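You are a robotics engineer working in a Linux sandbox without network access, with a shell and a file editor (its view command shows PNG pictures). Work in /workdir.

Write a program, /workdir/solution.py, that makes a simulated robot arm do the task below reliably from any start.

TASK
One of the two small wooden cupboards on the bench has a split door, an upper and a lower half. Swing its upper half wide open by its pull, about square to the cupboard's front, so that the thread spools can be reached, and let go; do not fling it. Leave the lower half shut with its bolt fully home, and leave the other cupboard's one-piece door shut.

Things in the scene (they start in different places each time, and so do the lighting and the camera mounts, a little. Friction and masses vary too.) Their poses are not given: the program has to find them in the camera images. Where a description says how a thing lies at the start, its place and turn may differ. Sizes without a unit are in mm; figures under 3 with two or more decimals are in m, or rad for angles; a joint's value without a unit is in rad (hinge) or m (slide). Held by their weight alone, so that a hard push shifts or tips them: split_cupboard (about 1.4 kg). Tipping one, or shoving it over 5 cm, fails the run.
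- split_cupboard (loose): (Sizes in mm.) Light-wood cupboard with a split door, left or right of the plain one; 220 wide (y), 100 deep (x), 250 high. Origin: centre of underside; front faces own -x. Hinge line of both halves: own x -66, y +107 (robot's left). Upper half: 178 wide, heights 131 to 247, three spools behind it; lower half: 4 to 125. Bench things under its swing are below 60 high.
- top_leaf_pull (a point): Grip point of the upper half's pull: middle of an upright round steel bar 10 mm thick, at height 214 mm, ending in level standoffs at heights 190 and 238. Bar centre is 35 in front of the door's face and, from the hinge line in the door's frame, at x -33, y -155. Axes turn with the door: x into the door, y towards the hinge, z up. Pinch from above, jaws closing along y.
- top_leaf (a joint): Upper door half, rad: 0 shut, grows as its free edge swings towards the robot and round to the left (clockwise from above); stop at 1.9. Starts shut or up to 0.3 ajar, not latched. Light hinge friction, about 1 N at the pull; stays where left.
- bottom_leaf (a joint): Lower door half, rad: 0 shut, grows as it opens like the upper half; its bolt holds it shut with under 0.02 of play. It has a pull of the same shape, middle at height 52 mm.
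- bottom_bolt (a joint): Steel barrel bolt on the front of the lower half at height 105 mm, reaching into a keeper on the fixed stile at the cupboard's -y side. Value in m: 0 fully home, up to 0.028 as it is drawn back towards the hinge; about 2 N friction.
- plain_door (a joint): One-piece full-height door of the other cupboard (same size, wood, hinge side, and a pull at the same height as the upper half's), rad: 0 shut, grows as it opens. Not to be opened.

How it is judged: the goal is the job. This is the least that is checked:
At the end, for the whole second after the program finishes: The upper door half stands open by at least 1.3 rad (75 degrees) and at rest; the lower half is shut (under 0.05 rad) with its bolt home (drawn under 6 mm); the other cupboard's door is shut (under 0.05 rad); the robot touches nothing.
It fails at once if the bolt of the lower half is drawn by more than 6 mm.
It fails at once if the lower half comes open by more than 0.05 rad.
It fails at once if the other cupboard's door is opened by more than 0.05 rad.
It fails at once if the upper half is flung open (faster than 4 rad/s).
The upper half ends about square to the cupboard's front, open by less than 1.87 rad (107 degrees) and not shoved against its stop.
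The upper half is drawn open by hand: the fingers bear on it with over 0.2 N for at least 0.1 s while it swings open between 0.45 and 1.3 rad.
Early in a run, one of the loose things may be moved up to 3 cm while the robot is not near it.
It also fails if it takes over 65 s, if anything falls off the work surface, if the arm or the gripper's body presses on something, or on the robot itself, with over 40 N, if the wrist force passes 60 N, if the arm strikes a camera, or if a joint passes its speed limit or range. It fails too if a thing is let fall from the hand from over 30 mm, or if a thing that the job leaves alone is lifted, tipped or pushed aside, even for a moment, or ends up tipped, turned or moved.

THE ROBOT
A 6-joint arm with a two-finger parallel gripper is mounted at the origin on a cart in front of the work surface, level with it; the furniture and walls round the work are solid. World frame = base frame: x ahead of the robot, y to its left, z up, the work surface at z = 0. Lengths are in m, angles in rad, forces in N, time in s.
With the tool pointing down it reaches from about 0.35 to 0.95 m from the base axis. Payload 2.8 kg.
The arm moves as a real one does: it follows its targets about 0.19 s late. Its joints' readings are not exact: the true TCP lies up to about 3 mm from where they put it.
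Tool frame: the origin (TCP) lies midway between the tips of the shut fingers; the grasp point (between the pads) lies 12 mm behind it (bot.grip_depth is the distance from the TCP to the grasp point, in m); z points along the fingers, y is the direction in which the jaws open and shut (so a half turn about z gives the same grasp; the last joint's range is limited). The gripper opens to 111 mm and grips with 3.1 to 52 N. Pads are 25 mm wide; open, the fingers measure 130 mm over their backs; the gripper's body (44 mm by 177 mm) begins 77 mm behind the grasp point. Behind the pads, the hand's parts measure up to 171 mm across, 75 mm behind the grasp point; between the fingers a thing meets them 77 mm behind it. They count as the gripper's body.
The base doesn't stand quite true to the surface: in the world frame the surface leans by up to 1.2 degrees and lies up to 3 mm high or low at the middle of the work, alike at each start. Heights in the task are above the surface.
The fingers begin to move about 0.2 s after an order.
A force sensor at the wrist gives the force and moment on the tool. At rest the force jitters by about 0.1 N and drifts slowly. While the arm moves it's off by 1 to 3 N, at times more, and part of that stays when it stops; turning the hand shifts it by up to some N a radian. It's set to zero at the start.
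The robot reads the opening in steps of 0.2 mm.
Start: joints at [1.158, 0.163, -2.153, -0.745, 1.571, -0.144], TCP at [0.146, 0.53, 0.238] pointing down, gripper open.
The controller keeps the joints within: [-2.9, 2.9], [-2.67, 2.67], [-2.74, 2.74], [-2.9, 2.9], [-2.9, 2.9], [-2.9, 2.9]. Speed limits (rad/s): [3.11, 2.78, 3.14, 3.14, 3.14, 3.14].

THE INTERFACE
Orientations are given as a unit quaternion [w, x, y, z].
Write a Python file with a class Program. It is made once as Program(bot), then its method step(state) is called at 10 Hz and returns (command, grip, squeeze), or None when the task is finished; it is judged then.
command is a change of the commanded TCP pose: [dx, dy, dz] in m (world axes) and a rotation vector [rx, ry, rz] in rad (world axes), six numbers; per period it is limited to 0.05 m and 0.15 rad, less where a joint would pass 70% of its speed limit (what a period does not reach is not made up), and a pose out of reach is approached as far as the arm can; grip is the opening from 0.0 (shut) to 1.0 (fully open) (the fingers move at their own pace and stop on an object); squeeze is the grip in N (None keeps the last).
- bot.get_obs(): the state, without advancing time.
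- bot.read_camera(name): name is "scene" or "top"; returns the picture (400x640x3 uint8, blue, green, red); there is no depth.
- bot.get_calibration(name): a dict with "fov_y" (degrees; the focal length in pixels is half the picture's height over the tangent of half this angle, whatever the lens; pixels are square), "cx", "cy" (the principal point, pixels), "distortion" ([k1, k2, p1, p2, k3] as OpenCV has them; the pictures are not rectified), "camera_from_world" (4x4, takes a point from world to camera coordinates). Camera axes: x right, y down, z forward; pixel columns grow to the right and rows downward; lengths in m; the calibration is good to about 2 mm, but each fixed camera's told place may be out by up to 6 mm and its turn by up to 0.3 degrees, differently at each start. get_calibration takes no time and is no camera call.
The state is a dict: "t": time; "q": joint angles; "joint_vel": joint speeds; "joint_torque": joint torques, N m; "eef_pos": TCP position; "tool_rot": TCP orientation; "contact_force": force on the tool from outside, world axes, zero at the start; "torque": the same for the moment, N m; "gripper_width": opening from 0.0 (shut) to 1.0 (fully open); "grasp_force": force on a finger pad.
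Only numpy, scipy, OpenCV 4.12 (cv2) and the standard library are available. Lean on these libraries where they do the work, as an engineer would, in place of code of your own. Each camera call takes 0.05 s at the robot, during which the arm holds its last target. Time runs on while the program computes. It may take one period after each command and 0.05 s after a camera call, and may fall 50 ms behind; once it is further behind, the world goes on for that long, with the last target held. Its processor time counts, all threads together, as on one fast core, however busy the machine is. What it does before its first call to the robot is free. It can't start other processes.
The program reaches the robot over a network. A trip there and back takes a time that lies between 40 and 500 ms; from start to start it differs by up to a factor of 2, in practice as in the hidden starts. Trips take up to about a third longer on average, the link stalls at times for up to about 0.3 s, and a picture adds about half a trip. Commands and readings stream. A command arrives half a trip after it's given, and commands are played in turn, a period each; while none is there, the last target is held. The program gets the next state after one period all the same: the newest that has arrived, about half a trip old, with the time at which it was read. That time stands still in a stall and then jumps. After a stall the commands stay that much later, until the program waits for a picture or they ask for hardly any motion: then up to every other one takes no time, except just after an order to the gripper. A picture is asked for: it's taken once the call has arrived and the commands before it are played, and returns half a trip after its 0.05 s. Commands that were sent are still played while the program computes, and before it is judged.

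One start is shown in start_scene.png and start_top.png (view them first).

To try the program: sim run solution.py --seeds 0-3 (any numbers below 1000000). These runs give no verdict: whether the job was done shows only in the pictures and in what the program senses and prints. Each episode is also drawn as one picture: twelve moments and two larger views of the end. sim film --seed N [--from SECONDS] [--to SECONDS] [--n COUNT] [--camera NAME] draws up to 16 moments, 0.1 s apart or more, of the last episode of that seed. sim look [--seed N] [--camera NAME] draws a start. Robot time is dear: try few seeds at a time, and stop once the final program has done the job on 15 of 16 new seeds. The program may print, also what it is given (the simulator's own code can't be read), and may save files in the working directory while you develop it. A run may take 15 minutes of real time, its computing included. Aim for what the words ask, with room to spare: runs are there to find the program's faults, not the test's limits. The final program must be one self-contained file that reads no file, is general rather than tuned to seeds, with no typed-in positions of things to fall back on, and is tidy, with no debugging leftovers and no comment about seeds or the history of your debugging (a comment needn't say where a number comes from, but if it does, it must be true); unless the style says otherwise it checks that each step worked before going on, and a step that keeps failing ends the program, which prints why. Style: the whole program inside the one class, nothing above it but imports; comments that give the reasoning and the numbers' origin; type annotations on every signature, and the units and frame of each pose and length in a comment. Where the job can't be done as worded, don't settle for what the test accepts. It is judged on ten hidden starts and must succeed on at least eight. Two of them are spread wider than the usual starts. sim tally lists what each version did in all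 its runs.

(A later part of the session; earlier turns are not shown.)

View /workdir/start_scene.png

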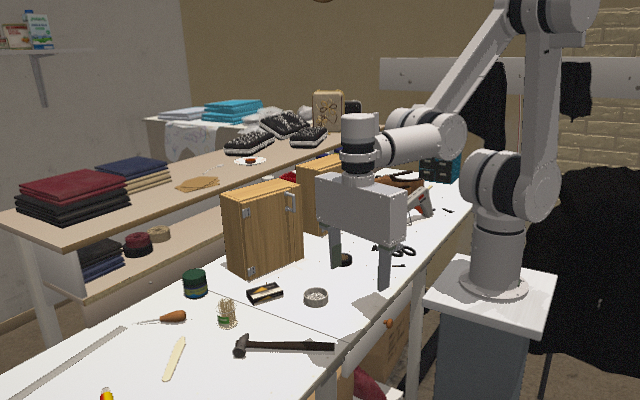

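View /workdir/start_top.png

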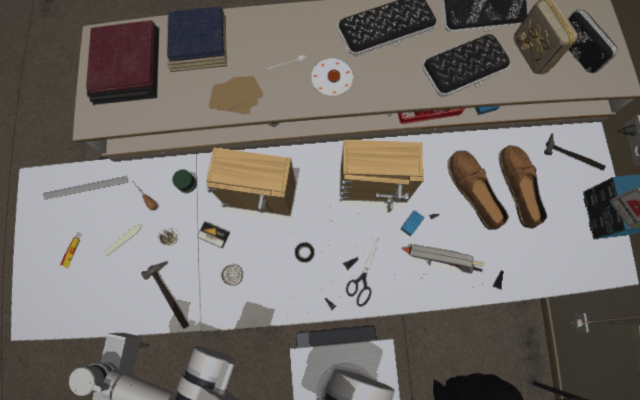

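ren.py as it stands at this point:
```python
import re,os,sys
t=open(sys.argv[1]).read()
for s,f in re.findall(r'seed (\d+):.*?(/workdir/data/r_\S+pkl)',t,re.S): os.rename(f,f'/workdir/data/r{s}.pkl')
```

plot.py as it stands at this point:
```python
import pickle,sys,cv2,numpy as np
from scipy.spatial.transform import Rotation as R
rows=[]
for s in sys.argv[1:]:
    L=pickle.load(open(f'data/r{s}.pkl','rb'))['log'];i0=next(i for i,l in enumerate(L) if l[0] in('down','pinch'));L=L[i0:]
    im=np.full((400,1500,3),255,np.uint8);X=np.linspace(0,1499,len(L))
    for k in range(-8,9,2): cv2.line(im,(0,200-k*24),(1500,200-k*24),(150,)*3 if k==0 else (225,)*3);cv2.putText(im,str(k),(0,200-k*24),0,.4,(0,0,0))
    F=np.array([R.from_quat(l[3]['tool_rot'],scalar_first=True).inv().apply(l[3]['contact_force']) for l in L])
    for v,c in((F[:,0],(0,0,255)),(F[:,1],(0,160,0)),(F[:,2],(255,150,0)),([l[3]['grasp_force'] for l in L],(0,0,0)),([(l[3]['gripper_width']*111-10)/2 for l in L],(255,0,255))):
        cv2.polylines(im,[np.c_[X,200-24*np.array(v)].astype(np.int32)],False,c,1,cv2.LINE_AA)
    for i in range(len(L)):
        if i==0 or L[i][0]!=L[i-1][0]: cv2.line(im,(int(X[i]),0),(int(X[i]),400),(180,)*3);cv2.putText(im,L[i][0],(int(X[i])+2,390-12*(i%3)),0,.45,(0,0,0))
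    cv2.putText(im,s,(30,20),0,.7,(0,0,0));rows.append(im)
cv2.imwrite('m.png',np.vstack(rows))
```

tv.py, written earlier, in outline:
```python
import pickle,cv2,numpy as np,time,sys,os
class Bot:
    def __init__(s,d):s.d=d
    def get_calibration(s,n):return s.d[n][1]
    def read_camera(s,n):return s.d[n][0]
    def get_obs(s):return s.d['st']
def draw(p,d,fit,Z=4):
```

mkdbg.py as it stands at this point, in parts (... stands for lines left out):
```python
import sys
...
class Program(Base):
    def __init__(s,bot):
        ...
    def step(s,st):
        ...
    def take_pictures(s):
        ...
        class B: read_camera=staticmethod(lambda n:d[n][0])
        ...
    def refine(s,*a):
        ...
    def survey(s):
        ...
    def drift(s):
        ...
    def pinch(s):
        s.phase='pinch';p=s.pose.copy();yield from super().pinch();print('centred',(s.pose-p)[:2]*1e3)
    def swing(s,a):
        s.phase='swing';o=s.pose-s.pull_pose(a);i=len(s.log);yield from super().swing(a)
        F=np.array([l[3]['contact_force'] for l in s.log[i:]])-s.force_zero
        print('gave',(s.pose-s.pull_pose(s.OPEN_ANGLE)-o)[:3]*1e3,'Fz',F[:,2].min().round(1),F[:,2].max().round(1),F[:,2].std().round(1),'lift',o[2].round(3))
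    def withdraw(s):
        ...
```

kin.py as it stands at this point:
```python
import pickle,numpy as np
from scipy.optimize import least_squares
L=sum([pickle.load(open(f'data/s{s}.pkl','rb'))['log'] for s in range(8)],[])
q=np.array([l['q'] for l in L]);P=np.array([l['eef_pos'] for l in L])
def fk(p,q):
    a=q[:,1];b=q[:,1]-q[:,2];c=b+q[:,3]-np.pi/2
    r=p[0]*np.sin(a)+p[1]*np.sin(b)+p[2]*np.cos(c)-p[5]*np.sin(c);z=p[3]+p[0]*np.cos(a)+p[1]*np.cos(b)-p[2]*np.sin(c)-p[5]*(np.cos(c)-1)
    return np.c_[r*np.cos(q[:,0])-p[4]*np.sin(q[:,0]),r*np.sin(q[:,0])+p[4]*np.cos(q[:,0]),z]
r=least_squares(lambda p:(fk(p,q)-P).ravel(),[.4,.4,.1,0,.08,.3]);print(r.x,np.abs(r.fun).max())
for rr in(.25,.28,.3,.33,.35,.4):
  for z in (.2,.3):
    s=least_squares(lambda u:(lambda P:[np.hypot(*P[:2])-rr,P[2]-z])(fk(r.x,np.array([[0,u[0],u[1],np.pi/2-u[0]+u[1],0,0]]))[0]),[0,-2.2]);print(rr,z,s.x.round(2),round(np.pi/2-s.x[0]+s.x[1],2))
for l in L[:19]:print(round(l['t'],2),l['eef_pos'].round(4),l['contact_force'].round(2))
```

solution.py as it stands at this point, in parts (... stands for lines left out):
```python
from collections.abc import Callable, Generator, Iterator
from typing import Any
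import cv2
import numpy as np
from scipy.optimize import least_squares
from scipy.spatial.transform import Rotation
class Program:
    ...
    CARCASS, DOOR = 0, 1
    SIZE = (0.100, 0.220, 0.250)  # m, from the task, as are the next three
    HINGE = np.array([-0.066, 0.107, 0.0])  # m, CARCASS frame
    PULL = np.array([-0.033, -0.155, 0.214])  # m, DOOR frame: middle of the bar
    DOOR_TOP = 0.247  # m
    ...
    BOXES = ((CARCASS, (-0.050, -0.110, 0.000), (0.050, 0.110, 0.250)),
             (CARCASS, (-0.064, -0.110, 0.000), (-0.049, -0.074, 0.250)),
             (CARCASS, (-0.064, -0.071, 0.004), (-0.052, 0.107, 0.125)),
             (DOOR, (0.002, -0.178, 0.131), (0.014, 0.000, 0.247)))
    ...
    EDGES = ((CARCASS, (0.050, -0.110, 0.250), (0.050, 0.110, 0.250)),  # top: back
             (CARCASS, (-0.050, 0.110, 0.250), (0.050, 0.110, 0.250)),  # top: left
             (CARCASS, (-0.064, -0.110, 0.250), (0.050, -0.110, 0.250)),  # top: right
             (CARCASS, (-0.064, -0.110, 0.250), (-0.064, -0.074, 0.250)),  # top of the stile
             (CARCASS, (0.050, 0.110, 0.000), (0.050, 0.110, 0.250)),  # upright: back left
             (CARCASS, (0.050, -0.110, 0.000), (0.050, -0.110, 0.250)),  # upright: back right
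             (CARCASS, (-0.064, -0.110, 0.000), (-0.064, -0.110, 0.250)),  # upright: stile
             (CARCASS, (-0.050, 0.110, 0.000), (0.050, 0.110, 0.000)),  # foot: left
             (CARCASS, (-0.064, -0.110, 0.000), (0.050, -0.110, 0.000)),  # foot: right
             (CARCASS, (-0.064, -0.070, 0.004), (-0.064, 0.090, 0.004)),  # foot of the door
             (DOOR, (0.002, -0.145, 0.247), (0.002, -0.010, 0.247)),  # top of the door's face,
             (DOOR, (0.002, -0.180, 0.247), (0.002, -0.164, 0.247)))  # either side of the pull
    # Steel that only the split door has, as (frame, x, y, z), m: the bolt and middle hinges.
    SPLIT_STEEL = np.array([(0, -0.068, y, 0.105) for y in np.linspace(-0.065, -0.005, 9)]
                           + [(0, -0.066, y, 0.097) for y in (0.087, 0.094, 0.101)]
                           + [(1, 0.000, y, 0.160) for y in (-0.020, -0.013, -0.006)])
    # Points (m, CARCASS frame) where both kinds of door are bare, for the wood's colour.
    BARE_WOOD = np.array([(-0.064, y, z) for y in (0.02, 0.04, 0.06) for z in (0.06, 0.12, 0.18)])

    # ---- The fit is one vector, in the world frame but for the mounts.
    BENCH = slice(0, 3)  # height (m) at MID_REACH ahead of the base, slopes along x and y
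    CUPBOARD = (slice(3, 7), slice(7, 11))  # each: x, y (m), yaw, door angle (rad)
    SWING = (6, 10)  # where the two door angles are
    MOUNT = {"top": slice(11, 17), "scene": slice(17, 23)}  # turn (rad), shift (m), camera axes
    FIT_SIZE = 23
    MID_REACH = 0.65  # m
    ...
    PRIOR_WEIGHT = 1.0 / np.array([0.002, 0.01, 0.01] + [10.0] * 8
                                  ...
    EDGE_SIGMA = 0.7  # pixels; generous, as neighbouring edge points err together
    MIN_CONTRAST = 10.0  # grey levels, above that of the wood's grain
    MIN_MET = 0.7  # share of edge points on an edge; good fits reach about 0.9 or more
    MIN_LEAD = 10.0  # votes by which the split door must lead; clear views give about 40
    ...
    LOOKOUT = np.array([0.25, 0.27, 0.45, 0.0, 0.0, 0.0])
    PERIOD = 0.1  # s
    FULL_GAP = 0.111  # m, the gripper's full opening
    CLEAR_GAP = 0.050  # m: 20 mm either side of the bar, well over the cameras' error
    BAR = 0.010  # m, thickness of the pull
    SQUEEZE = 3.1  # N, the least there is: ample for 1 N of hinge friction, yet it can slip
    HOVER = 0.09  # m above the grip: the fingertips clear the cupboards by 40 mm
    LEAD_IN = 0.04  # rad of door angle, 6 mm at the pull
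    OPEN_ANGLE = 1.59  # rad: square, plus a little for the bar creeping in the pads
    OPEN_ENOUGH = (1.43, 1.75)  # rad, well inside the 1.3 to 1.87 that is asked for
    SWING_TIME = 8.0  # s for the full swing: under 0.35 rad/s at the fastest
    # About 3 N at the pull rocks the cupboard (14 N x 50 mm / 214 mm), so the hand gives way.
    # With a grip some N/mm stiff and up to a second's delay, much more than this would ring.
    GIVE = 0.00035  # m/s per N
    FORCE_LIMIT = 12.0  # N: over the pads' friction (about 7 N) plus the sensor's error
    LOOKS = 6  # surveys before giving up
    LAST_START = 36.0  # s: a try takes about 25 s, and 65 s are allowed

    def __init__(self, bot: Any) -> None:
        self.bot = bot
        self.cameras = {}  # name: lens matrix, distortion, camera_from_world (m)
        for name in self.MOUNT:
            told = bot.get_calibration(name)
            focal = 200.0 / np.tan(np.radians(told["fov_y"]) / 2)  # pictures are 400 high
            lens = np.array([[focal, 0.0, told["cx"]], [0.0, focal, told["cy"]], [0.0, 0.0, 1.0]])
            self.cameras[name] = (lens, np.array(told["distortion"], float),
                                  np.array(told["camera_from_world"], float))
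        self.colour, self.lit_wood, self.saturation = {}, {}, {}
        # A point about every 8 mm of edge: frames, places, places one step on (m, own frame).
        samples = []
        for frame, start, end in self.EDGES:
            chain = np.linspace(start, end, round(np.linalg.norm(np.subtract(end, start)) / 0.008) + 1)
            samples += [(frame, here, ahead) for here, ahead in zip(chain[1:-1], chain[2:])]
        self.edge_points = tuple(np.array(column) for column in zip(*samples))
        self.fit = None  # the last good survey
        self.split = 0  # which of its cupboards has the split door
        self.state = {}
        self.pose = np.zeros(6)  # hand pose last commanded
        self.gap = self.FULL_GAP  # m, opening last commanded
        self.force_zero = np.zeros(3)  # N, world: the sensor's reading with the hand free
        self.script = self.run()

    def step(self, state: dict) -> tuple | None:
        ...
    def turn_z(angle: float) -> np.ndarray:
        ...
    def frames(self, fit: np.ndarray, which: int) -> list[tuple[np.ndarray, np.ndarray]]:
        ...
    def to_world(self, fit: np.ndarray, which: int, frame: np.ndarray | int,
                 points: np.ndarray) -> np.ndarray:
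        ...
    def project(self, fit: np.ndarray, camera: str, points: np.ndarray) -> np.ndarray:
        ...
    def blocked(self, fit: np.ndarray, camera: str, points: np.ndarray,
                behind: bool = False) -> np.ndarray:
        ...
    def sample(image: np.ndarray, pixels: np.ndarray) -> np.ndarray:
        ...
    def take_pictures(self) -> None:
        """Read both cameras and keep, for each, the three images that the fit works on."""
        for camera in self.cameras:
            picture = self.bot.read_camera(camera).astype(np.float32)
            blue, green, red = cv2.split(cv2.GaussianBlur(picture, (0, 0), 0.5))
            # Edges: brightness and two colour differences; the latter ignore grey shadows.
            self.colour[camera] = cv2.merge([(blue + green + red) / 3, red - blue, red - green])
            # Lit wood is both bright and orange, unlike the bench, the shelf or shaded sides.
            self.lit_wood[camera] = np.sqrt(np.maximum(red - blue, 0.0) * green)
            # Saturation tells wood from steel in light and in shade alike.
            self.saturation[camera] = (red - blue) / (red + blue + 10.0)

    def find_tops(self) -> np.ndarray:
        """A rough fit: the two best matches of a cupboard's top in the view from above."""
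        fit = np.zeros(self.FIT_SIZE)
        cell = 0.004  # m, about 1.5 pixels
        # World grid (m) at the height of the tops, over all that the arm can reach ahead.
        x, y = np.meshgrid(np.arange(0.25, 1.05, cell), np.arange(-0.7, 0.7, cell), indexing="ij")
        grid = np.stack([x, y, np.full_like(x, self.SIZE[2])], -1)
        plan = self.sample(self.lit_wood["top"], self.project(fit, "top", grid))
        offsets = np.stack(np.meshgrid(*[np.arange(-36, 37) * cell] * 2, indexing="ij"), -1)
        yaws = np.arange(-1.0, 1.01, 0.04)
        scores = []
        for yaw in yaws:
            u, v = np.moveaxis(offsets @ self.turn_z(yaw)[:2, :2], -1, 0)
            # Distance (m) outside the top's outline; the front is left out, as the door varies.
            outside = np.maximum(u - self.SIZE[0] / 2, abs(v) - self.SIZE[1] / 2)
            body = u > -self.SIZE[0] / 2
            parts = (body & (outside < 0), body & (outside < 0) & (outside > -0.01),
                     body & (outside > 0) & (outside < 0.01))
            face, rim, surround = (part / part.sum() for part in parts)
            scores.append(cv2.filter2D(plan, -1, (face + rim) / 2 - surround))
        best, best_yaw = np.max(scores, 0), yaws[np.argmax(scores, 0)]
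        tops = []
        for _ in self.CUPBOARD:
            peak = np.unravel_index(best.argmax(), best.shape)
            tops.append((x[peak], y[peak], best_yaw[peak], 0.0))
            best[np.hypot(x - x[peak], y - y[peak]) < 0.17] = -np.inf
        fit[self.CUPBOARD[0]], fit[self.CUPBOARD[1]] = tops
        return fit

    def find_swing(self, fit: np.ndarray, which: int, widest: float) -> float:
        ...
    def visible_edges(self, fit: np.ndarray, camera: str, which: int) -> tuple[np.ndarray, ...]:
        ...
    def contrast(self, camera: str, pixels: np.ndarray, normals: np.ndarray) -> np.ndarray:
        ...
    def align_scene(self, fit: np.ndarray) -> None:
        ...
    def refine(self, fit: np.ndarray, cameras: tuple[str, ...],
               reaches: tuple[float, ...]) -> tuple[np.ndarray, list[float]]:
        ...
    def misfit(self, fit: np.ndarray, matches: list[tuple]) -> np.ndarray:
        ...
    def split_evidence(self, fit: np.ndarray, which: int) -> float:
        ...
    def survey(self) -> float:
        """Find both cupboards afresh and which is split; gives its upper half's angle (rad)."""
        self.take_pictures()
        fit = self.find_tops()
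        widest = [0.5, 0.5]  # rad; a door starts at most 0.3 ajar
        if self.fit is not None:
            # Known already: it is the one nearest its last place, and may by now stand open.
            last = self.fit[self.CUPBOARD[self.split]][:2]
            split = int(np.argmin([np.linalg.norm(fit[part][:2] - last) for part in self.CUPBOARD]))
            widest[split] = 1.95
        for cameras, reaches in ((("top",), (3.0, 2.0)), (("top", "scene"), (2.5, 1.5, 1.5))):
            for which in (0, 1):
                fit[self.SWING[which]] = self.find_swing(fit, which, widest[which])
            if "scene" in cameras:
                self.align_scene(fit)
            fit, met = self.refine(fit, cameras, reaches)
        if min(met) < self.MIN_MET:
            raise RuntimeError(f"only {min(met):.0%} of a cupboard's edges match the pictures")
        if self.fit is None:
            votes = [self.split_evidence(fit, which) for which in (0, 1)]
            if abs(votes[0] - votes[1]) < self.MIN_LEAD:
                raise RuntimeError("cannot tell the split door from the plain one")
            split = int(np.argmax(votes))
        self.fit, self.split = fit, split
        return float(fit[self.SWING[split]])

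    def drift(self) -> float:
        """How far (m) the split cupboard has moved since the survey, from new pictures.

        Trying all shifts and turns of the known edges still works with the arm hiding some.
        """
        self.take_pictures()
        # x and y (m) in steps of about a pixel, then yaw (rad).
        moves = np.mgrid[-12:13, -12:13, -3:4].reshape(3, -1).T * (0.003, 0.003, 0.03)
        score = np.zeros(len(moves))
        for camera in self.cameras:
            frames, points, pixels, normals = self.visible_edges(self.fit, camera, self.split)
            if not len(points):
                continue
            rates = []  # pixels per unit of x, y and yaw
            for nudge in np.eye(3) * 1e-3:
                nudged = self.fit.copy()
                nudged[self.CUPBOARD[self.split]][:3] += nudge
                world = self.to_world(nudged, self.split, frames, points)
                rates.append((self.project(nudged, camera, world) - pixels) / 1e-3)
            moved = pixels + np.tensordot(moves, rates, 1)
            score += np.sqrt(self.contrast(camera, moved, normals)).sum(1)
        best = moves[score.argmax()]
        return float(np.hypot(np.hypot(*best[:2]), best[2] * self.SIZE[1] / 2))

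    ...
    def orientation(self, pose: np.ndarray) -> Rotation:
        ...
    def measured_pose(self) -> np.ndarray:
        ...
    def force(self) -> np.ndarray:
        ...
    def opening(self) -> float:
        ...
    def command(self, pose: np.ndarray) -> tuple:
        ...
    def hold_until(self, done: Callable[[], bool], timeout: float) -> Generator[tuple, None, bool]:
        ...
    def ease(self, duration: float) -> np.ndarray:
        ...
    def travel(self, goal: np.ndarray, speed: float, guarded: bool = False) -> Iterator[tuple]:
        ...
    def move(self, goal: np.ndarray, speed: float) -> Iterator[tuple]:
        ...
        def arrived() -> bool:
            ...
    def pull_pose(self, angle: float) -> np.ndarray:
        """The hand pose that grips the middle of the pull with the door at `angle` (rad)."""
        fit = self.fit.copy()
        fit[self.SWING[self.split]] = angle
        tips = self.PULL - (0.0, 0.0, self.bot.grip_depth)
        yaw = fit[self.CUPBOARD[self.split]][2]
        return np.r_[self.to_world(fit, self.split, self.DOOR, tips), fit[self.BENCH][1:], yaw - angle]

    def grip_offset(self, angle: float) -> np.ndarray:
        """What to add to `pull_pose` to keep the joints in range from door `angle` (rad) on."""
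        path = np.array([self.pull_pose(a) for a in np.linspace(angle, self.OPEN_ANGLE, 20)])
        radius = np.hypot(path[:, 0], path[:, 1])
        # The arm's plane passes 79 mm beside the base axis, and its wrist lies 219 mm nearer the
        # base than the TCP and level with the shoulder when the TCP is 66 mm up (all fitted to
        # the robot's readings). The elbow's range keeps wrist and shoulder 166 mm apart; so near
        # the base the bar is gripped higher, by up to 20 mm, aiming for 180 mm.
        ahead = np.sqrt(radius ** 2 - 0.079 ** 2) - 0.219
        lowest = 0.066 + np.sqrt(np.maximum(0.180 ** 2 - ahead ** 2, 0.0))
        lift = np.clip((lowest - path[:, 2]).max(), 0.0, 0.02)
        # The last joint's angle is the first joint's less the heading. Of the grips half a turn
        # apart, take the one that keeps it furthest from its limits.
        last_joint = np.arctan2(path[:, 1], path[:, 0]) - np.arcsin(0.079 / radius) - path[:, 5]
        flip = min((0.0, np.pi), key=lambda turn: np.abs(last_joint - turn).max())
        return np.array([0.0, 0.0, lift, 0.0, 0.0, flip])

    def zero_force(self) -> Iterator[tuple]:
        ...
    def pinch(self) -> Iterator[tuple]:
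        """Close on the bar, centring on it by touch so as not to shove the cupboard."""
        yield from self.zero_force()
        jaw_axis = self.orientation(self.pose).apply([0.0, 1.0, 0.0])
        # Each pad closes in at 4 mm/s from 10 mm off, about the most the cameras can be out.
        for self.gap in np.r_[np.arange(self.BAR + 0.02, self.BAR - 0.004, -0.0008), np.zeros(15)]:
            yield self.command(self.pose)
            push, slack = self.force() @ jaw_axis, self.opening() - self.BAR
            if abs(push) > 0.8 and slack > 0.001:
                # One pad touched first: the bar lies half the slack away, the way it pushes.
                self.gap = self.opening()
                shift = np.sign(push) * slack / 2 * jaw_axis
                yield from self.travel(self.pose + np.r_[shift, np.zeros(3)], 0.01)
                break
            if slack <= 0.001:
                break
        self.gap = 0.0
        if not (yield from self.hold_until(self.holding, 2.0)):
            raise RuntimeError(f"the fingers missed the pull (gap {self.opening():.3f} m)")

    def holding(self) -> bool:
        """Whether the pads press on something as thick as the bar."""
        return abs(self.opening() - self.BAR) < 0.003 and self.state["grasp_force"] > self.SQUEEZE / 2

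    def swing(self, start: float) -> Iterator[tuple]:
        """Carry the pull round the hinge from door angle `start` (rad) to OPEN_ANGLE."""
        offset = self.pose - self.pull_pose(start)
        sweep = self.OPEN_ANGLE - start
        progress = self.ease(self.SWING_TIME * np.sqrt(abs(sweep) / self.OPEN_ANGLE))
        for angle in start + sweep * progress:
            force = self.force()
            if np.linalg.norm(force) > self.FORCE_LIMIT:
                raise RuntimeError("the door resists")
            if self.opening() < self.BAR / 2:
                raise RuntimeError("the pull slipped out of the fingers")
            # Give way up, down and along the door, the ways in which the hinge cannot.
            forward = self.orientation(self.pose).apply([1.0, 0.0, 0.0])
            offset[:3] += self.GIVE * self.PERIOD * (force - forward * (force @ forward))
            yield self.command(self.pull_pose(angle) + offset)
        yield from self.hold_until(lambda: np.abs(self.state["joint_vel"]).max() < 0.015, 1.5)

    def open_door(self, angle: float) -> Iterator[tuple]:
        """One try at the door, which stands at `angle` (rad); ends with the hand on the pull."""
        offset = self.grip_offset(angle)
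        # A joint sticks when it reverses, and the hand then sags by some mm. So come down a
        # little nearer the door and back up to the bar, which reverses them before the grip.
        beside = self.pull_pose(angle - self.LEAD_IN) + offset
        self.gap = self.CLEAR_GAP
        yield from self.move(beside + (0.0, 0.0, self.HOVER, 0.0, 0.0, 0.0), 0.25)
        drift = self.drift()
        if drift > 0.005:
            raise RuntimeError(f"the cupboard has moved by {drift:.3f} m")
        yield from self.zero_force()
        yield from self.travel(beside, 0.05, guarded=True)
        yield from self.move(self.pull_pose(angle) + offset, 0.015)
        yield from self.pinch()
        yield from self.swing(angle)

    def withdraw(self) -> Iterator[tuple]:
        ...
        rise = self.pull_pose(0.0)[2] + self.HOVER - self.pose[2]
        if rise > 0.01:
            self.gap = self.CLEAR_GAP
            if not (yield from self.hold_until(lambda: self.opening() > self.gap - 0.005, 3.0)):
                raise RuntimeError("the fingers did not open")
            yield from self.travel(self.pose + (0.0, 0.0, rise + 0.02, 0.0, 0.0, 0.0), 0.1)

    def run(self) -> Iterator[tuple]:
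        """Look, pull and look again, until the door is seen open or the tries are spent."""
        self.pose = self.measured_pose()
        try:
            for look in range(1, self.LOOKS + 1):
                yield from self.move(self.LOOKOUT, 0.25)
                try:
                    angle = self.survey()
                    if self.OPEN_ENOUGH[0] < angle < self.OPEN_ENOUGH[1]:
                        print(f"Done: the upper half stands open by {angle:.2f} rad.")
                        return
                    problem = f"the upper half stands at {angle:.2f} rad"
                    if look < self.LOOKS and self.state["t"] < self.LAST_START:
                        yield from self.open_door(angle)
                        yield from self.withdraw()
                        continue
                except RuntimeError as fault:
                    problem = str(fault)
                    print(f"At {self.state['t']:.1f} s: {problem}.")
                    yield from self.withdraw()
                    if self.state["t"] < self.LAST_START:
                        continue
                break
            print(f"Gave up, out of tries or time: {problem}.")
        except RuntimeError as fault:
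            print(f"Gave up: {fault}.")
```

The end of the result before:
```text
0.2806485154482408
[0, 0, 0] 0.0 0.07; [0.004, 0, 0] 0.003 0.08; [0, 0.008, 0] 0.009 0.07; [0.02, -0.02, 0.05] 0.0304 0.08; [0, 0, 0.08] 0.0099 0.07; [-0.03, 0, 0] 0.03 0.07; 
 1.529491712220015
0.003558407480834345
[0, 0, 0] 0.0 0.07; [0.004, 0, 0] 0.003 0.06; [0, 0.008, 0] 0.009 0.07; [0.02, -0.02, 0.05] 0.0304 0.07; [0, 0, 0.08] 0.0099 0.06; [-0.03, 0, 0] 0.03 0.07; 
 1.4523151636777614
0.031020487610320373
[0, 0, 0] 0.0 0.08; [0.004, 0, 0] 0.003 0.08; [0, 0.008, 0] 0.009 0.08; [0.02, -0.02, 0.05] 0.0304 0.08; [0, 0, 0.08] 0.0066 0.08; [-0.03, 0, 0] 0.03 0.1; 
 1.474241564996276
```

```bash
cd /workdir; sim run dbg.py --seeds 0-3 | tee log2; python3 ren.py log2; python3 plot.py 0 1 2 3
```

View /workdir/m.png

```text
seed 0: ran (28.34 s, 0.68 s of it while the program computed)
  peaks (forces smoothed over 0.04 s; joint_speed as a share of its limit): {'wrist_N': 8.47, 'joint_speed': 0.34}
  printed:
    2.3 [ 0.6445  0.1605 -0.0056  0.2807] [ 0.6956 -0.2132  0.0364  0.0017] [0.97 0.92] [22, -27]
    5.6 drift 0.0
    centred [0. 0.]
    gave [-1.0507 -0.709  -1.9326] Fz -7.8 7.1 3.7 lift 0.0
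    25.9 [ 0.6424  0.1627 -0.0409  1.5414] [ 0.6947 -0.212   0.0341 -0.0007] [0.99 0.93] [17, -27]
    Done: the upper half stands open by 1.54 rad.
    qmax [1.16 0.53 2.4  0.95 1.57 2.08] /workdir/data/r_1799215830.5682.pkl
seed 1: ran (29.36 s, 0.73 s of it while the program computed)
  peaks (forces smoothed over 0.04 s; joint_speed as a share of its limit): {'wrist_N': 6.18, 'joint_speed': 0.29}
  printed:
    2.2 [ 0.5672 -0.2196  0.1419  0.0034] [ 0.7058  0.2021  0.1084 -0.0081] [0.96 1.  ] [28, -25]
    6.4 drift 0.0
    centred [0. 0.]
    gave [-1.164  -1.5135  0.7662] Fz -6.3 5.5 2.8 lift 0.011
    26.9 [ 0.5657 -0.219   0.0969  1.5436] [ 0.7059  0.2017  0.1087 -0.0087] [0.98 1.  ] [19, -25]
    Done: the upper half stands open by 1.54 rad.
    qmax [1.16 0.58 2.72 0.94 1.58 0.89] /workdir/data/r_1799215828.7172.pkl
seed 2: ran (30.16 s, 0.73 s of it while the program computed)
  peaks (forces smoothed over 0.04 s; joint_speed as a share of its limit): {'wrist_N': 6.57, 'joint_speed': 0.36}
  printed:
    2.2 [ 0.651   0.1005 -0.6141  0.1976] [ 0.6742 -0.1852 -0.182   0.0005] [1. 1.] [21, -22]
    7.6 drift 0.0
    centred [-3.3492 -3.1779]
    gave [ 0.0167  0.1155 -2.8399] Fz -7.1 4.7 3.2 lift -0.0
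    27.8 [ 0.6515  0.1001 -0.6341  1.5539] [ 0.6754 -0.1862 -0.1839  0.0024] [0.96 1.  ] [27, -21]
    Done: the upper half stands open by 1.55 rad.
    qmax [1.16 0.53 2.27 0.93 1.57 2.25] /workdir/data/r_1799215829.3698.pkl
seed 3: ran (28.98 s, 0.91 s of it while the program computed)
  peaks (forces smoothed over 0.04 s; joint_speed as a share of its limit): {'wrist_N': 6.65, 'joint_speed': 0.25}
  printed:
    2.3 [ 0.6437 -0.2397 -0.281   0.0317] [ 0.6151  0.1886 -0.2438 -0.0055] [0.96 0.94] [30, -19]
    6.3 drift 0.0
    centred [0. 0.]
    gave [-1.383  -1.8414  0.4014] Fz -6.7 5.9 3.4 lift 0.0
    26.7 [ 0.6422 -0.2376 -0.3307  1.5351] [ 0.6151  0.1887 -0.2434 -0.0061] [0.93 0.97] [18, -19]
    Done: the upper half stands open by 1.54 rad.
    qmax [1.16 0.53 2.46 0.96 1.57 1.62] /workdir/data/r_1799215827.5590.pkl
seed 0 drawn, picture: /workdir/pics/film_19_0.png
seed 1 drawn, picture: /workdir/pics/film_19_1.png
seed 2 drawn, picture: /workdir/pics/film_19_2.png
seed 3 drawn, picture: /workdir/pics/film_19_3.png
4 run
```

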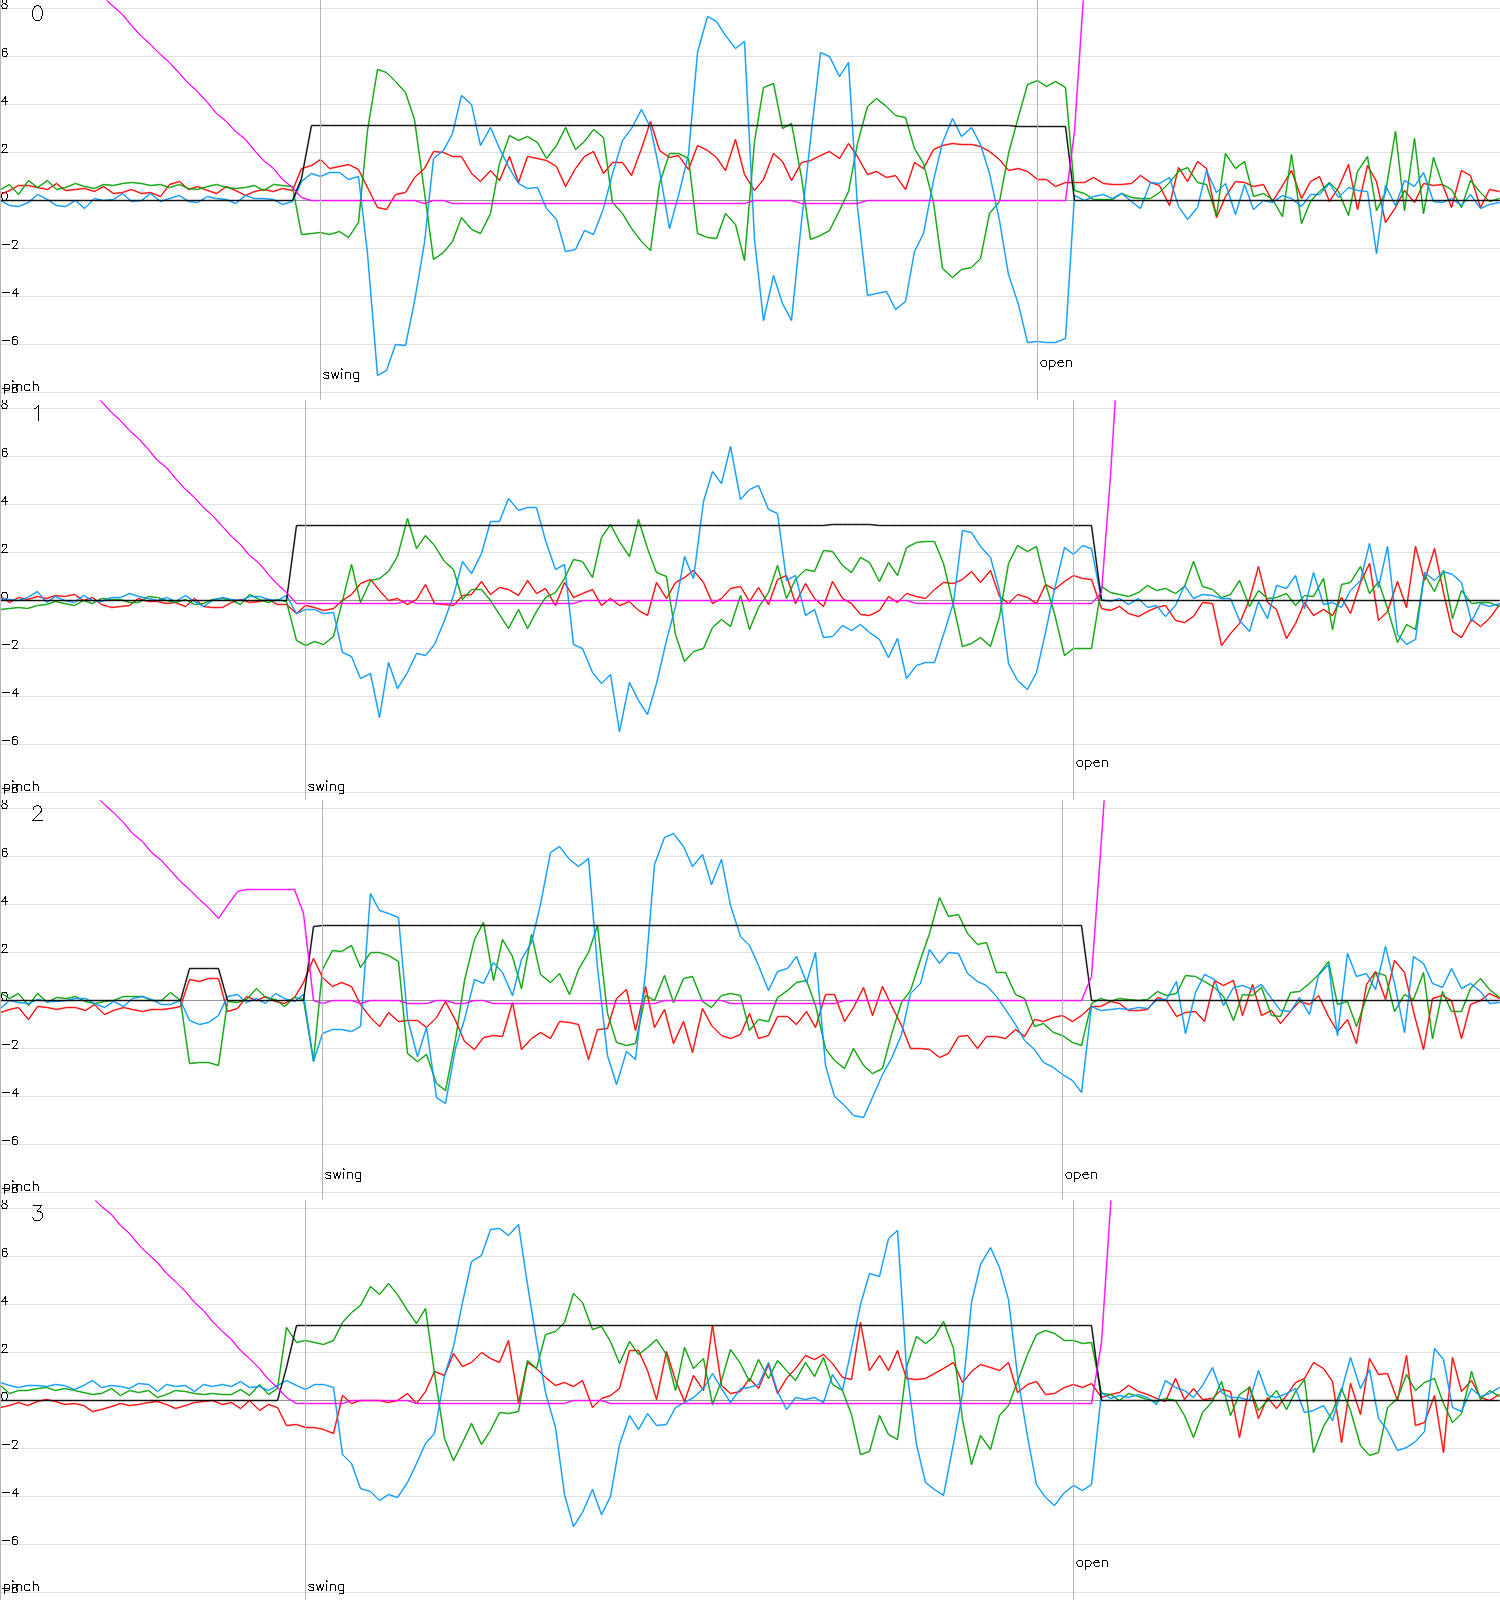

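```bash
cd /workdir; python3 - <<'E'
s=open('solution.py').read()
s=s.replace('''    # With a grip some N/mm stiff and up to a second's delay, much more than this would ring.
    GIVE = 0.00035  # m/s per N
''','''    # The grip is stiff and the loop has up to a second's delay, so twice this gain rings.
    GIVE = 0.00016  # m/s per N
    PRESS = 1.5  # N downwards on the pull, as a cupboard that is partly lifted slides easily
''')
s=s.replace('''            offset[:3] += self.GIVE * self.PERIOD * (force - forward * (force @ forward))
''','''            strain = force - forward * (force @ forward) - (0.0, 0.0, self.PRESS)
            offset[:3] += self.GIVE * self.PERIOD * strain
''')
open('solution.py','w').write(s)
E
python3 mkdbg.py; sim run dbg.py --seeds 0,3,5,7 | tee log3; python3 ren.py log3; python3 plot.py 0 3 5 7
```

View /workdir/m.png

```text
seed 0: ran (28.53 s, 0.77 s of it while the program computed)
  peaks (forces smoothed over 0.04 s; joint_speed as a share of its limit): {'wrist_N': 8.91, 'joint_speed': 0.34}
  printed:
    2.3 [ 0.6445  0.1605 -0.0056  0.2807] [ 0.6956 -0.2132  0.0364  0.0017] [0.97 0.92] [22, -27]
    5.6 drift 0.0
    centred [0. 0.]
    gave [-1.1397 -0.5648 -1.4226] Fz -7.7 7.3 3.6 lift 0.0
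    26.0 [ 0.6423  0.1631 -0.0425  1.5339] [ 0.6946 -0.2121  0.0345 -0.0009] [0.99 0.94] [17, -26]
    Done: the upper half stands open by 1.53 rad.
    qmax [1.16 0.53 2.4  0.95 1.57 2.08] /workdir/data/r_1799215909.7863.pkl
seed 3: ran (28.77 s, 0.69 s of it while the program computed)
  peaks (forces smoothed over 0.04 s; joint_speed as a share of its limit): {'wrist_N': 7.05, 'joint_speed': 0.25}
  printed:
    2.3 [ 0.6437 -0.2397 -0.281   0.0317] [ 0.6151  0.1886 -0.2438 -0.0055] [0.96 0.94] [30, -19]
    6.3 drift 0.0
    centred [0. 0.]
    gave [-1.2742 -1.005   0.5549] Fz -6.2 5.8 2.4 lift 0.0
    26.6 [ 0.643  -0.2381 -0.3179  1.5588] [ 0.6154  0.1887 -0.244  -0.0049] [0.95 0.95] [18, -19]
    Done: the upper half stands open by 1.56 rad.
    qmax [1.16 0.53 2.46 0.96 1.57 1.62] /workdir/data/r_1799215912.3195.pkl
seed 5: ran (29.62 s, 0.92 s of it while the program computed)
  peaks (forces smoothed over 0.04 s; joint_speed as a share of its limit): {'wrist_N': 6.44, 'joint_speed': 0.27}
  printed:
    2.2 [ 0.6709 -0.24   -0.3527  0.3011] [ 0.6292  0.1979 -0.0666 -0.0016] [0.95 0.98] [21, -20]
    6.5 drift 0.0
    centred [-1.6651 -2.1732]
    gave [-1.0139 -0.2521 -0.5318] Fz -6.5 5.7 3.1 lift -0.0
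    27.2 [ 0.6698 -0.2359 -0.403   1.5252] [ 0.6282  0.1982 -0.0662  0.0001] [0.95 0.98] [19, -20]
    Done: the upper half stands open by 1.53 rad.
    qmax [1.16 0.53 2.38 0.96 1.57 1.73] /workdir/data/r_1799215914.3608.pkl
seed 7: ran (29.32 s, 0.86 s of it while the program computed)
  peaks (forces smoothed over 0.04 s; joint_speed as a share of its limit): {'wrist_N': 7.16, 'joint_speed': 0.33}
  printed:
    2.2 [ 0.5996 -0.1269 -0.3656  0.1415] [ 0.599   0.1977  0.4198 -0.0031] [0.89 0.96] [21, -23]
    6.1 drift 0.0
    centred [-0.3633 -0.6539]
    gave [-0.078  -0.0309 -1.0338] Fz -6.7 5.8 3.2 lift 0.0
    27.1 [ 0.5969 -0.1246 -0.383   1.5636] [ 0.5981  0.1984  0.4202 -0.0056] [0.96 0.9 ] [17, -21]
    Done: the upper half stands open by 1.56 rad.
    qmax [1.16 0.53 2.58 0.99 1.57 1.98] /workdir/data/r_1799215916.5634.pkl
seed 0 drawn, picture: /workdir/pics/film_23_0.png
seed 3 drawn, picture: /workdir/pics/film_23_3.png
seed 5 drawn, picture: /workdir/pics/film_23_5.png
seed 7 drawn, picture: /workdir/pics/film_23_7.png
4 run
```

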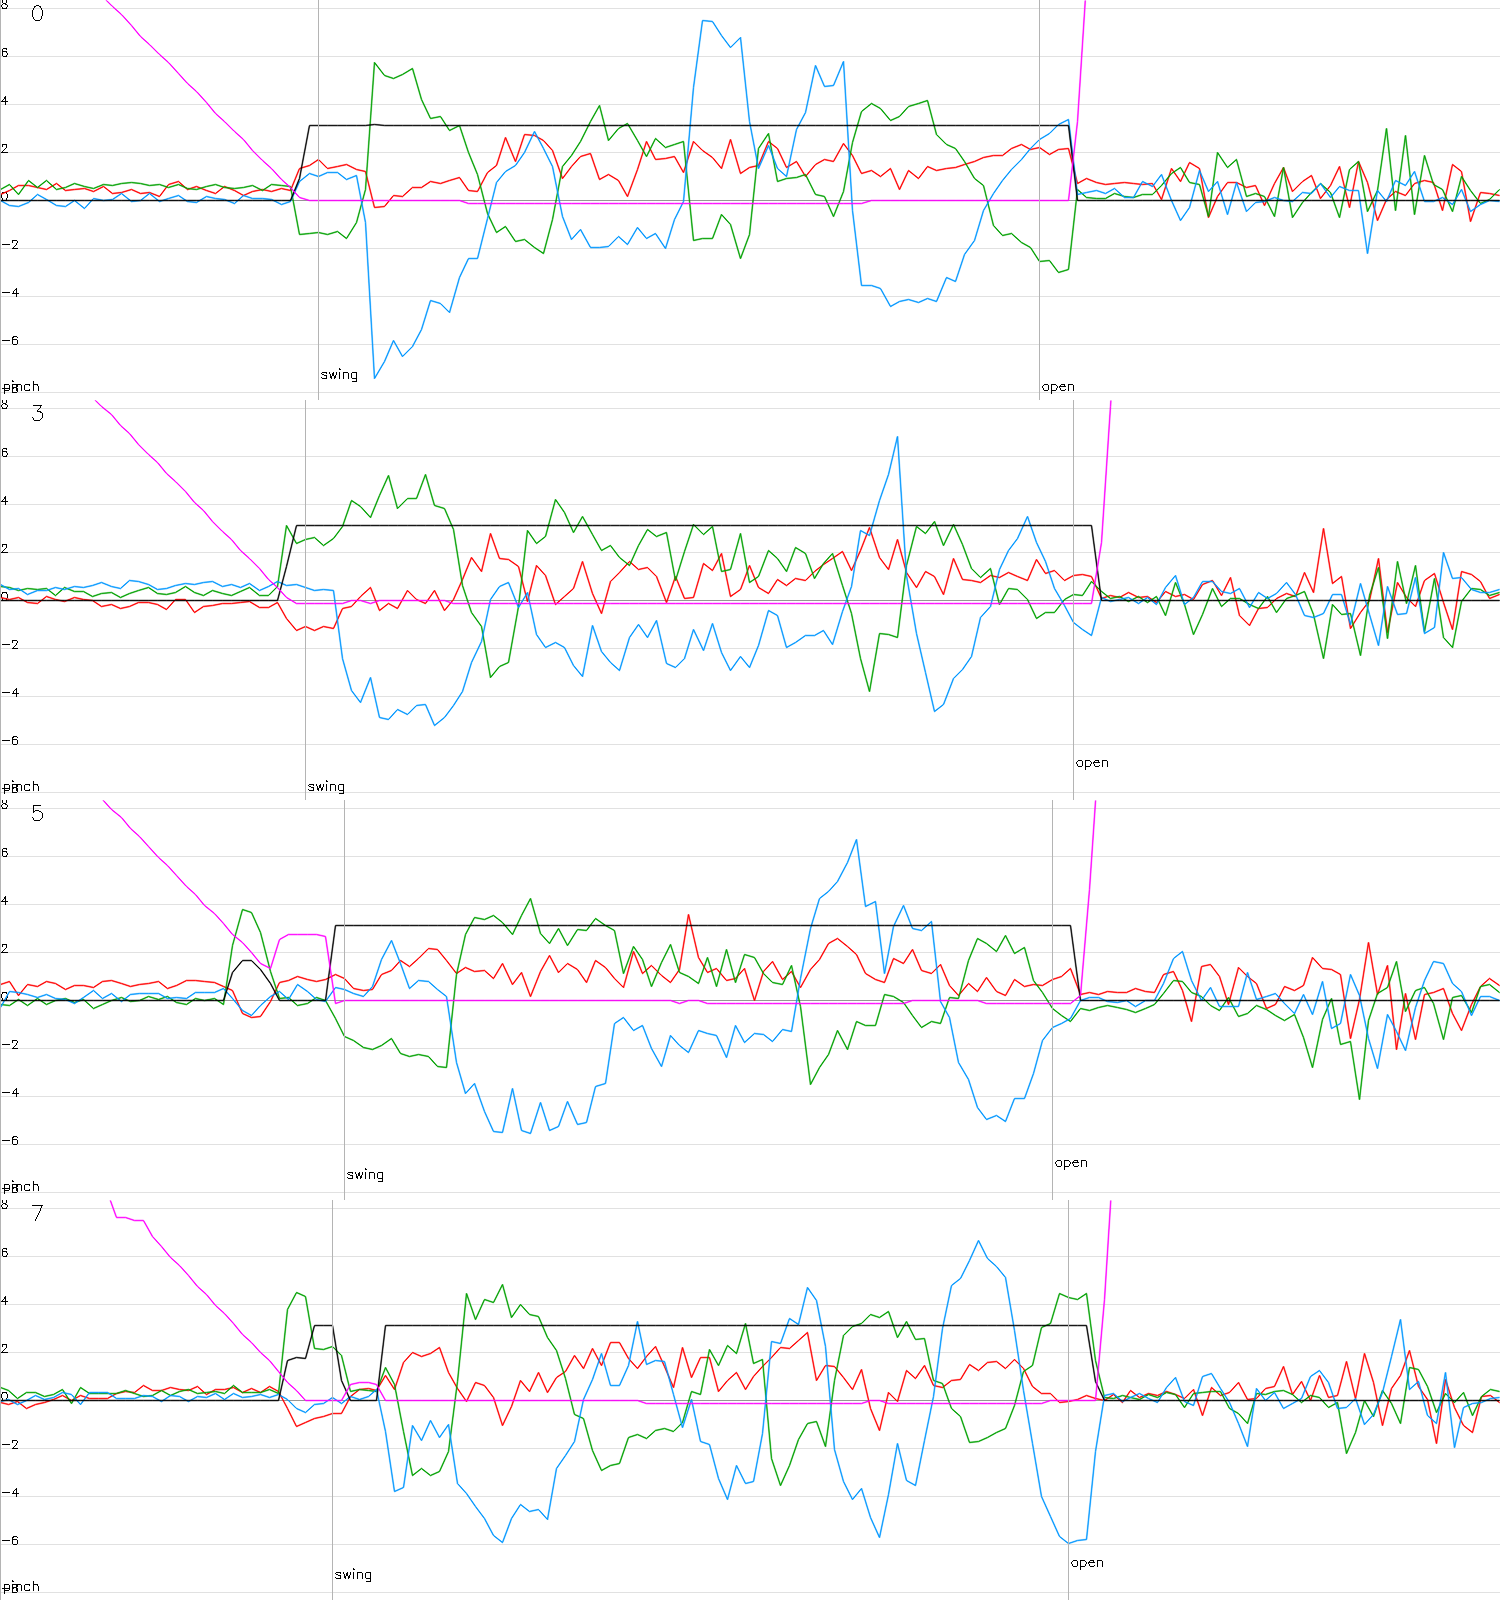

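```bash
cd /workdir; python3 - <<'E'
s=open('solution.py').read()
def rep(a,b):
    global s
    assert s.count(a)==1,a
    s=s.replace(a,b)
rep("                self.gap = self.opening()\n","")
rep("so twice this gain rings.","so the gain is kept low.")
rep("OPEN_ANGLE = 1.59  # rad: square, plus a little for the bar creeping in the pads","OPEN_ANGLE = 1.61  # rad: square, plus a little for slip at the pads and at the cupboard's foot")
rep("(1.43, 1.75)","(1.38, 1.78)")
rep("np.arange(-1.0, 1.01, 0.04)","np.arange(-1.2, 1.21, 0.04)")
rep('''    def grip_offset(self, angle: float) -> np.ndarray:
        """What to add to `pull_pose` to keep the joints in range from door `angle` (rad) on."""
        path = np.array([self.pull_pose(a) for a in np.linspace(angle, self.OPEN_ANGLE, 20)])
''','''    def end_angle(self) -> float:
        """Where to stop (rad): OPEN_ANGLE, or up to 0.14 less if the other cupboard is close."""
        # Outline (m, DOOR frame) of the opened fingers round the pull, on their leading side.
        outline = np.array([self.PULL + (-0.0125, y, 0.0) for y in np.linspace(-0.035, 0.035, 8)])
        rot, origin = self.frames(self.fit, 1 - self.split)[self.CARCASS]
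        half_size = np.array(self.SIZE[:2]) / 2
        fit = self.fit.copy()
        for angle in np.linspace(self.OPEN_ANGLE, self.OPEN_ANGLE - 0.14, 8):
            fit[self.SWING[self.split]] = angle
            local = (self.to_world(fit, self.split, self.DOOR, outline) - origin) @ rot
            # Keep 30 mm from its carcass, which allows for the 14 mm of door and stile.
            if np.linalg.norm(np.maximum(abs(local[:, :2]) - half_size, 0.0), axis=1).min() > 0.03:
                break
        return float(angle)

    def grip_offset(self, start: float, end: float) -> np.ndarray:
        """What to add to `pull_pose` to keep the joints in range between two door angles (rad)."""
        path = np.array([self.pull_pose(angle) for angle in np.linspace(start, end, 20)])
''')
rep('''start: float) -> Iterator[tuple]:
        """Carry the pull round the hinge from door angle `start` (rad) to OPEN_ANGLE."""''','''start: float, end: float) -> Iterator[tuple]:
        """Carry the pull round the hinge from door angle `start` to `end` (rad)."""''')
rep("sweep = self.OPEN_ANGLE - start","sweep = end - start")
rep("        offset = self.grip_offset(angle)\n","        end = self.end_angle()\n        offset = self.grip_offset(angle, end)\n")
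rep("self.swing(angle)","self.swing(angle, end)")
rep('''        for self.gap in np.r_[np.arange(self.BAR + 0.02, self.BAR - 0.004, -0.0008), np.zeros(15)]:
            yield self.command(self.pose)
            push, slack = self.force() @ jaw_axis, self.opening() - self.BAR
            if abs(push) > 0.8 and slack > 0.001:
''','''        for step in range(45):
            self.gap = max(self.BAR + 0.02 - 0.0008 * step, 0.0)
            yield self.command(self.pose)
            push, slack = self.force() @ jaw_axis, self.opening() - self.BAR
            if slack <= 0.001:
                break
            if abs(push) > 0.8:  # N, well over the sensor's 0.1 N of jitter at rest
''')
rep('''                break
            if slack <= 0.001:
                break
''','''                break
''')
s=s.replace(s[s.index("    def run(self)"):],'''    def run(self) -> Iterator[tuple]:
        """Look, pull and look again, until the door is seen open or the tries are spent."""
        self.pose = self.measured_pose()
        try:
            for look in range(1, self.LOOKS + 1):
                yield from self.move(self.LOOKOUT, 0.25)
                may_try = look < self.LOOKS and self.state["t"] < self.LAST_START
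                try:
                    angle = self.survey()
                    if self.OPEN_ENOUGH[0] < angle < self.OPEN_ENOUGH[1]:
                        print(f"Done: the upper half stands open by {angle:.2f} rad.")
                        return
                    if not may_try:
                        raise RuntimeError(f"the upper half stands at {angle:.2f} rad")
                    yield from self.open_door(angle)
                except RuntimeError as fault:
                    if not may_try:
                        raise
                    print(f"At {self.state['t']:.1f} s {fault}; looking again.")
                yield from self.withdraw()
        except RuntimeError as fault:
            print(f"Gave up at {self.state['t']:.1f} s: {fault}.")
''')
rep('"cannot tell the split door from the plain one"','"the two doors look alike"')
rep('''            chain = np.linspace(start, end, round(np.linalg.norm(np.subtract(end, start)) / 0.008) + 1)
''','''            length = np.linalg.norm(np.subtract(end, start))
            chain = np.linspace(start, end, round(length / 0.008) + 1)
''')
rep('''        return np.r_[self.to_world(fit, self.split, self.DOOR, tips), fit[self.BENCH][1:], yaw - angle]
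''','''        place = self.to_world(fit, self.split, self.DOOR, tips)
        return np.r_[place, fit[self.BENCH][1:], yaw - angle]
''')
rep('''        return abs(self.opening() - self.BAR) < 0.003 and self.state["grasp_force"] > self.SQUEEZE / 2
''','''        pressing = self.state["grasp_force"] > self.SQUEEZE / 2
        return pressing and abs(self.opening() - self.BAR) < 0.003
''')
rep('''[(0, -0.068, y, 0.105) for y in np.linspace(-0.065, -0.005, 9)]
                           + [(0, -0.066, y, 0.097) for y in (0.087, 0.094, 0.101)]
                           + [(1, 0.000''','''[(0, -0.068, y, 0.105) for y in np.linspace(-0.065, -0.005, 9)]
                           + [(0, -0.066, y, 0.097) for y in (0.087, 0.094, 0.101)]
                           + [(1, 0.000''')
open('solution.py','w').write(s)
d=open('mkdbg.py').read().replace('def swing(s,a):','def swing(s,a,e):').replace('swing(a)','swing(a,e)').replace('s.OPEN_ANGLE','e').replace("print('gave'","print('end',round(e,2),'gave'")
open('mkdbg.py','w').write(d)
E
cat > stress.py <<'E'
from tv import *
import copy
from multiprocessing import Pool
def one(a):
    s,k=a;rng=np.random.default_rng(s*100+k)
    d=pickle.load(open(f'data/s{s}.pkl','rb'));p=Program(Bot(d));p.survey();ref=p.pull_pose(p.fit[p.SWING[p.split]]);e=p.end_angle()
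    for n in('top','scene'):
        im,c=d[n];g=rng.uniform(.5,1.3)*rng.uniform(.88,1.12,3)
        im=np.clip(255*(im/255*g)**rng.uniform(.8,1.25)+rng.normal(0,3,im.shape),0,255).astype(np.uint8)
        T=np.array(c['camera_from_world']);E=np.eye(4);E[:3,:3]=cv2.Rodrigues(rng.normal(0,.0015,3))[0];E[:3,3]=rng.normal(0,.002,3);c['camera_from_world']=E@T;d[n]=(im,c)
    p=Program(Bot(d))
    try: p.survey()
    except RuntimeError as x: return s,k,str(x)
    return s,k,((p.pull_pose(p.fit[p.SWING[p.split]])-ref)[[0,1,2,5]]*1e3).round(1),round(p.split_evidence(p.fit,p.split)-p.split_evidence(p.fit,1-p.split)),e
with Pool(4) as P:
    for r in P.map(one,[(s,k) for s in range(8) for k in range(8)]): print(*r)
E
OPENBLAS_NUM_THREADS=1 python3 stress.py; awk 'length>100' solution.py
```

```text
0 0 [ 0.1  2.5  1.  -0.5] 45 1.61
0 1 [1.3 4.2 0.1 0.7] 48 1.61
0 2 [-0.8  0.4 -0.2 -0. ] 40 1.61
0 3 only 29% of a cupboard's edges match the pictures
0 4 [-1.4  2.7 -0.1  1.4] 47 1.61
0 5 [-0.6 -1.7  0.3  0. ] 43 1.61
0 6 [1.4 0.9 0.5 0.6] 46 1.61
0 7 [ 3.7  1.3  1.1 -1.1] 45 1.61
1 0 [ 1.5  0.9 -0.4  1. ] 52 1.61
1 1 [ 4.1 -1.9  0.6  1. ] 52 1.61
1 2 [0.7 0.2 0.5 0.5] 50 1.61
1 3 only 32% of a cupboard's edges match the pictures
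1 4 [ 0.3  0.4  0.1 -2.3] 52 1.61
1 5 [ 0.4 -0.7 -0.2 -1.8] 52 1.61
1 6 only 63% of a cupboard's edges match the pictures
1 7 only 34% of a cupboard's edges match the pictures
2 0 [1.7 0.9 0.1 4.8] 43 1.61
2 1 [-1.8 -0.8 -0.6  0.3] 43 1.61
2 2 [1.9 2.4 0.5 0.5] 41 1.61
2 3 [ 2.  -1.3 -0.3  2. ] 42 1.61
2 4 [ 1.  -3.   0.6  0. ] 40 1.61
2 5 [1.4 0.1 0.1 1.6] 42 1.61
2 6 [-0.4  0.   0.3  0.4] 41 1.61
2 7 [3.  3.3 0.6 0.7] 41 1.61
3 0 [ 0.7 -1.2 -0.7  5.3] 47 1.61
3 1 only 54% of a cupboard's edges match the pictures
3 2 [-2.5 -0.3 -0.3 -0. ] 48 1.61
3 3 [-4.4 -0.1 -0.8  2.5] 50 1.61
3 4 [-0.7 -1.6 -0.9  2.8] 48 1.61
3 5 [ 1.4  0.1 -0.5  1.6] 47 1.61
3 6 [0.8 0.8 0.9 0.2] 49 1.61
3 7 [-4.   1.  -0.4  2. ] 48 1.61
4 0 [-0.3  2.8  0.7 -1. ] 43 1.61
4 1 [ 1.2  1.5  0.7 -1.5] 41 1.61
4 2 [-0.1 -0.1  0.4 -1.7] 41 1.61
4 3 [-2.2  3.6  0.7 -1.3] 41 1.61
4 4 [ 3.8 -1.2  0.2  0.1] 44 1.61
4 5 [ 0.9 -1.7 -0.2  0.4] 43 1.61
4 6 [-1.2  1.4  0.1  2.7] 41 1.61
4 7 [-0.6  0.7 -0.3  3.9] 45 1.61
5 0 [-1.6 -1.7  0.2  0.4] 37 1.61
5 1 [ 0.7  1.9 -0.7  0.2] 43 1.61
5 2 [-0.8  0.3 -0.3 -1.4] 39 1.61
5 3 [ 1.9  2.3  0.5 -0.8] 41 1.61
5 4 [-2.7 -0.5 -0.1 -2.8] 35 1.61
5 5 [-2.6  1.8  0.1 -1. ] 41 1.61
5 6 [ 0.7 -1.1 -0.9  0.3] 40 1.61
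5 7 [ 1.6  1.3 -0.6 -1.1] 41 1.61
6 0 only 40% of a cupboard's edges match the pictures
6 1 only 51% of a cupboard's edges match the pictures
6 2 [-0.6 -2.5  0.7 -0.6] 28 1.61
6 3 [ 0.9  0.2 -0.1  1.7] 54 1.61
6 4 [ 1.   2.3  0.4 -0.8] 55 1.61
6 5 [-2.2 -0.6 -0.8 -0.2] 51 1.61
6 6 [-1.5 -1.   0.4 -3.6] 29 1.61
6 7 [ 1.1  1.9 -1.   1.1] 28 1.61
7 0 [ 0.3 -2.1  0.4 -1. ] 42 1.61
7 1 [-0.4 -2.7  1.3  0.6] 42 1.61
7 2 [ 4.   0.9  0.4 -1.6] 38 1.61
7 3 [-1.3 -3.  -0.7  2.8] 44 1.61
7 4 [-0.8  1.8  0.1 -1.8] 42 1.61
7 5 [-1.2  2.1 -0.5 -1.8] 42 1.61
7 6 [-4.1 -3.5 -0.6 -1.4] 42 1.61
7 7 [-0.8 -1.9 -0.6  0.8] 41 1.61
```

```bash
cd /workdir; python3 - <<'E'
s=open('solution.py').read()
a='''        for camera in self.cameras:
            picture = self.bot.read_camera(camera).astype(np.float32)
'''
assert a in s
s=s.replace(a,'''        # World points (m) across the bench, most of which is bare and white.
        bench = np.mgrid[0.4:0.7:16j, -0.5:0.5:32j, 0:0:1j].reshape(3, -1).T
        for camera in self.cameras:
            picture = self.bot.read_camera(camera).astype(np.float32)
            # Scale the bench to a fixed grey, which takes out the light's colour and strength.
            patches = self.sample(picture, self.project(np.zeros(self.FIT_SIZE), camera, bench))
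            picture *= 210.0 / np.maximum(np.percentile(patches, 75, axis=0), 1.0)
''')
open('solution.py','w').write(s)
s=open('stress.py').read().replace("return s,k,str(x)","cv2.imwrite(f'f_{s}_{k}.png',d['top'][0]);return s,k,str(x),p.find_tops()[3:11]").replace("range(8)]): print(*r)","range(16)]):\n        if isinstance(r[2],str) or abs(r[2][:3]).max()>5 or r[3]<30: print(*r)")
open('stress.py','w').write(s)
E
OPENBLAS_NUM_THREADS=1 python3 stress.py
```

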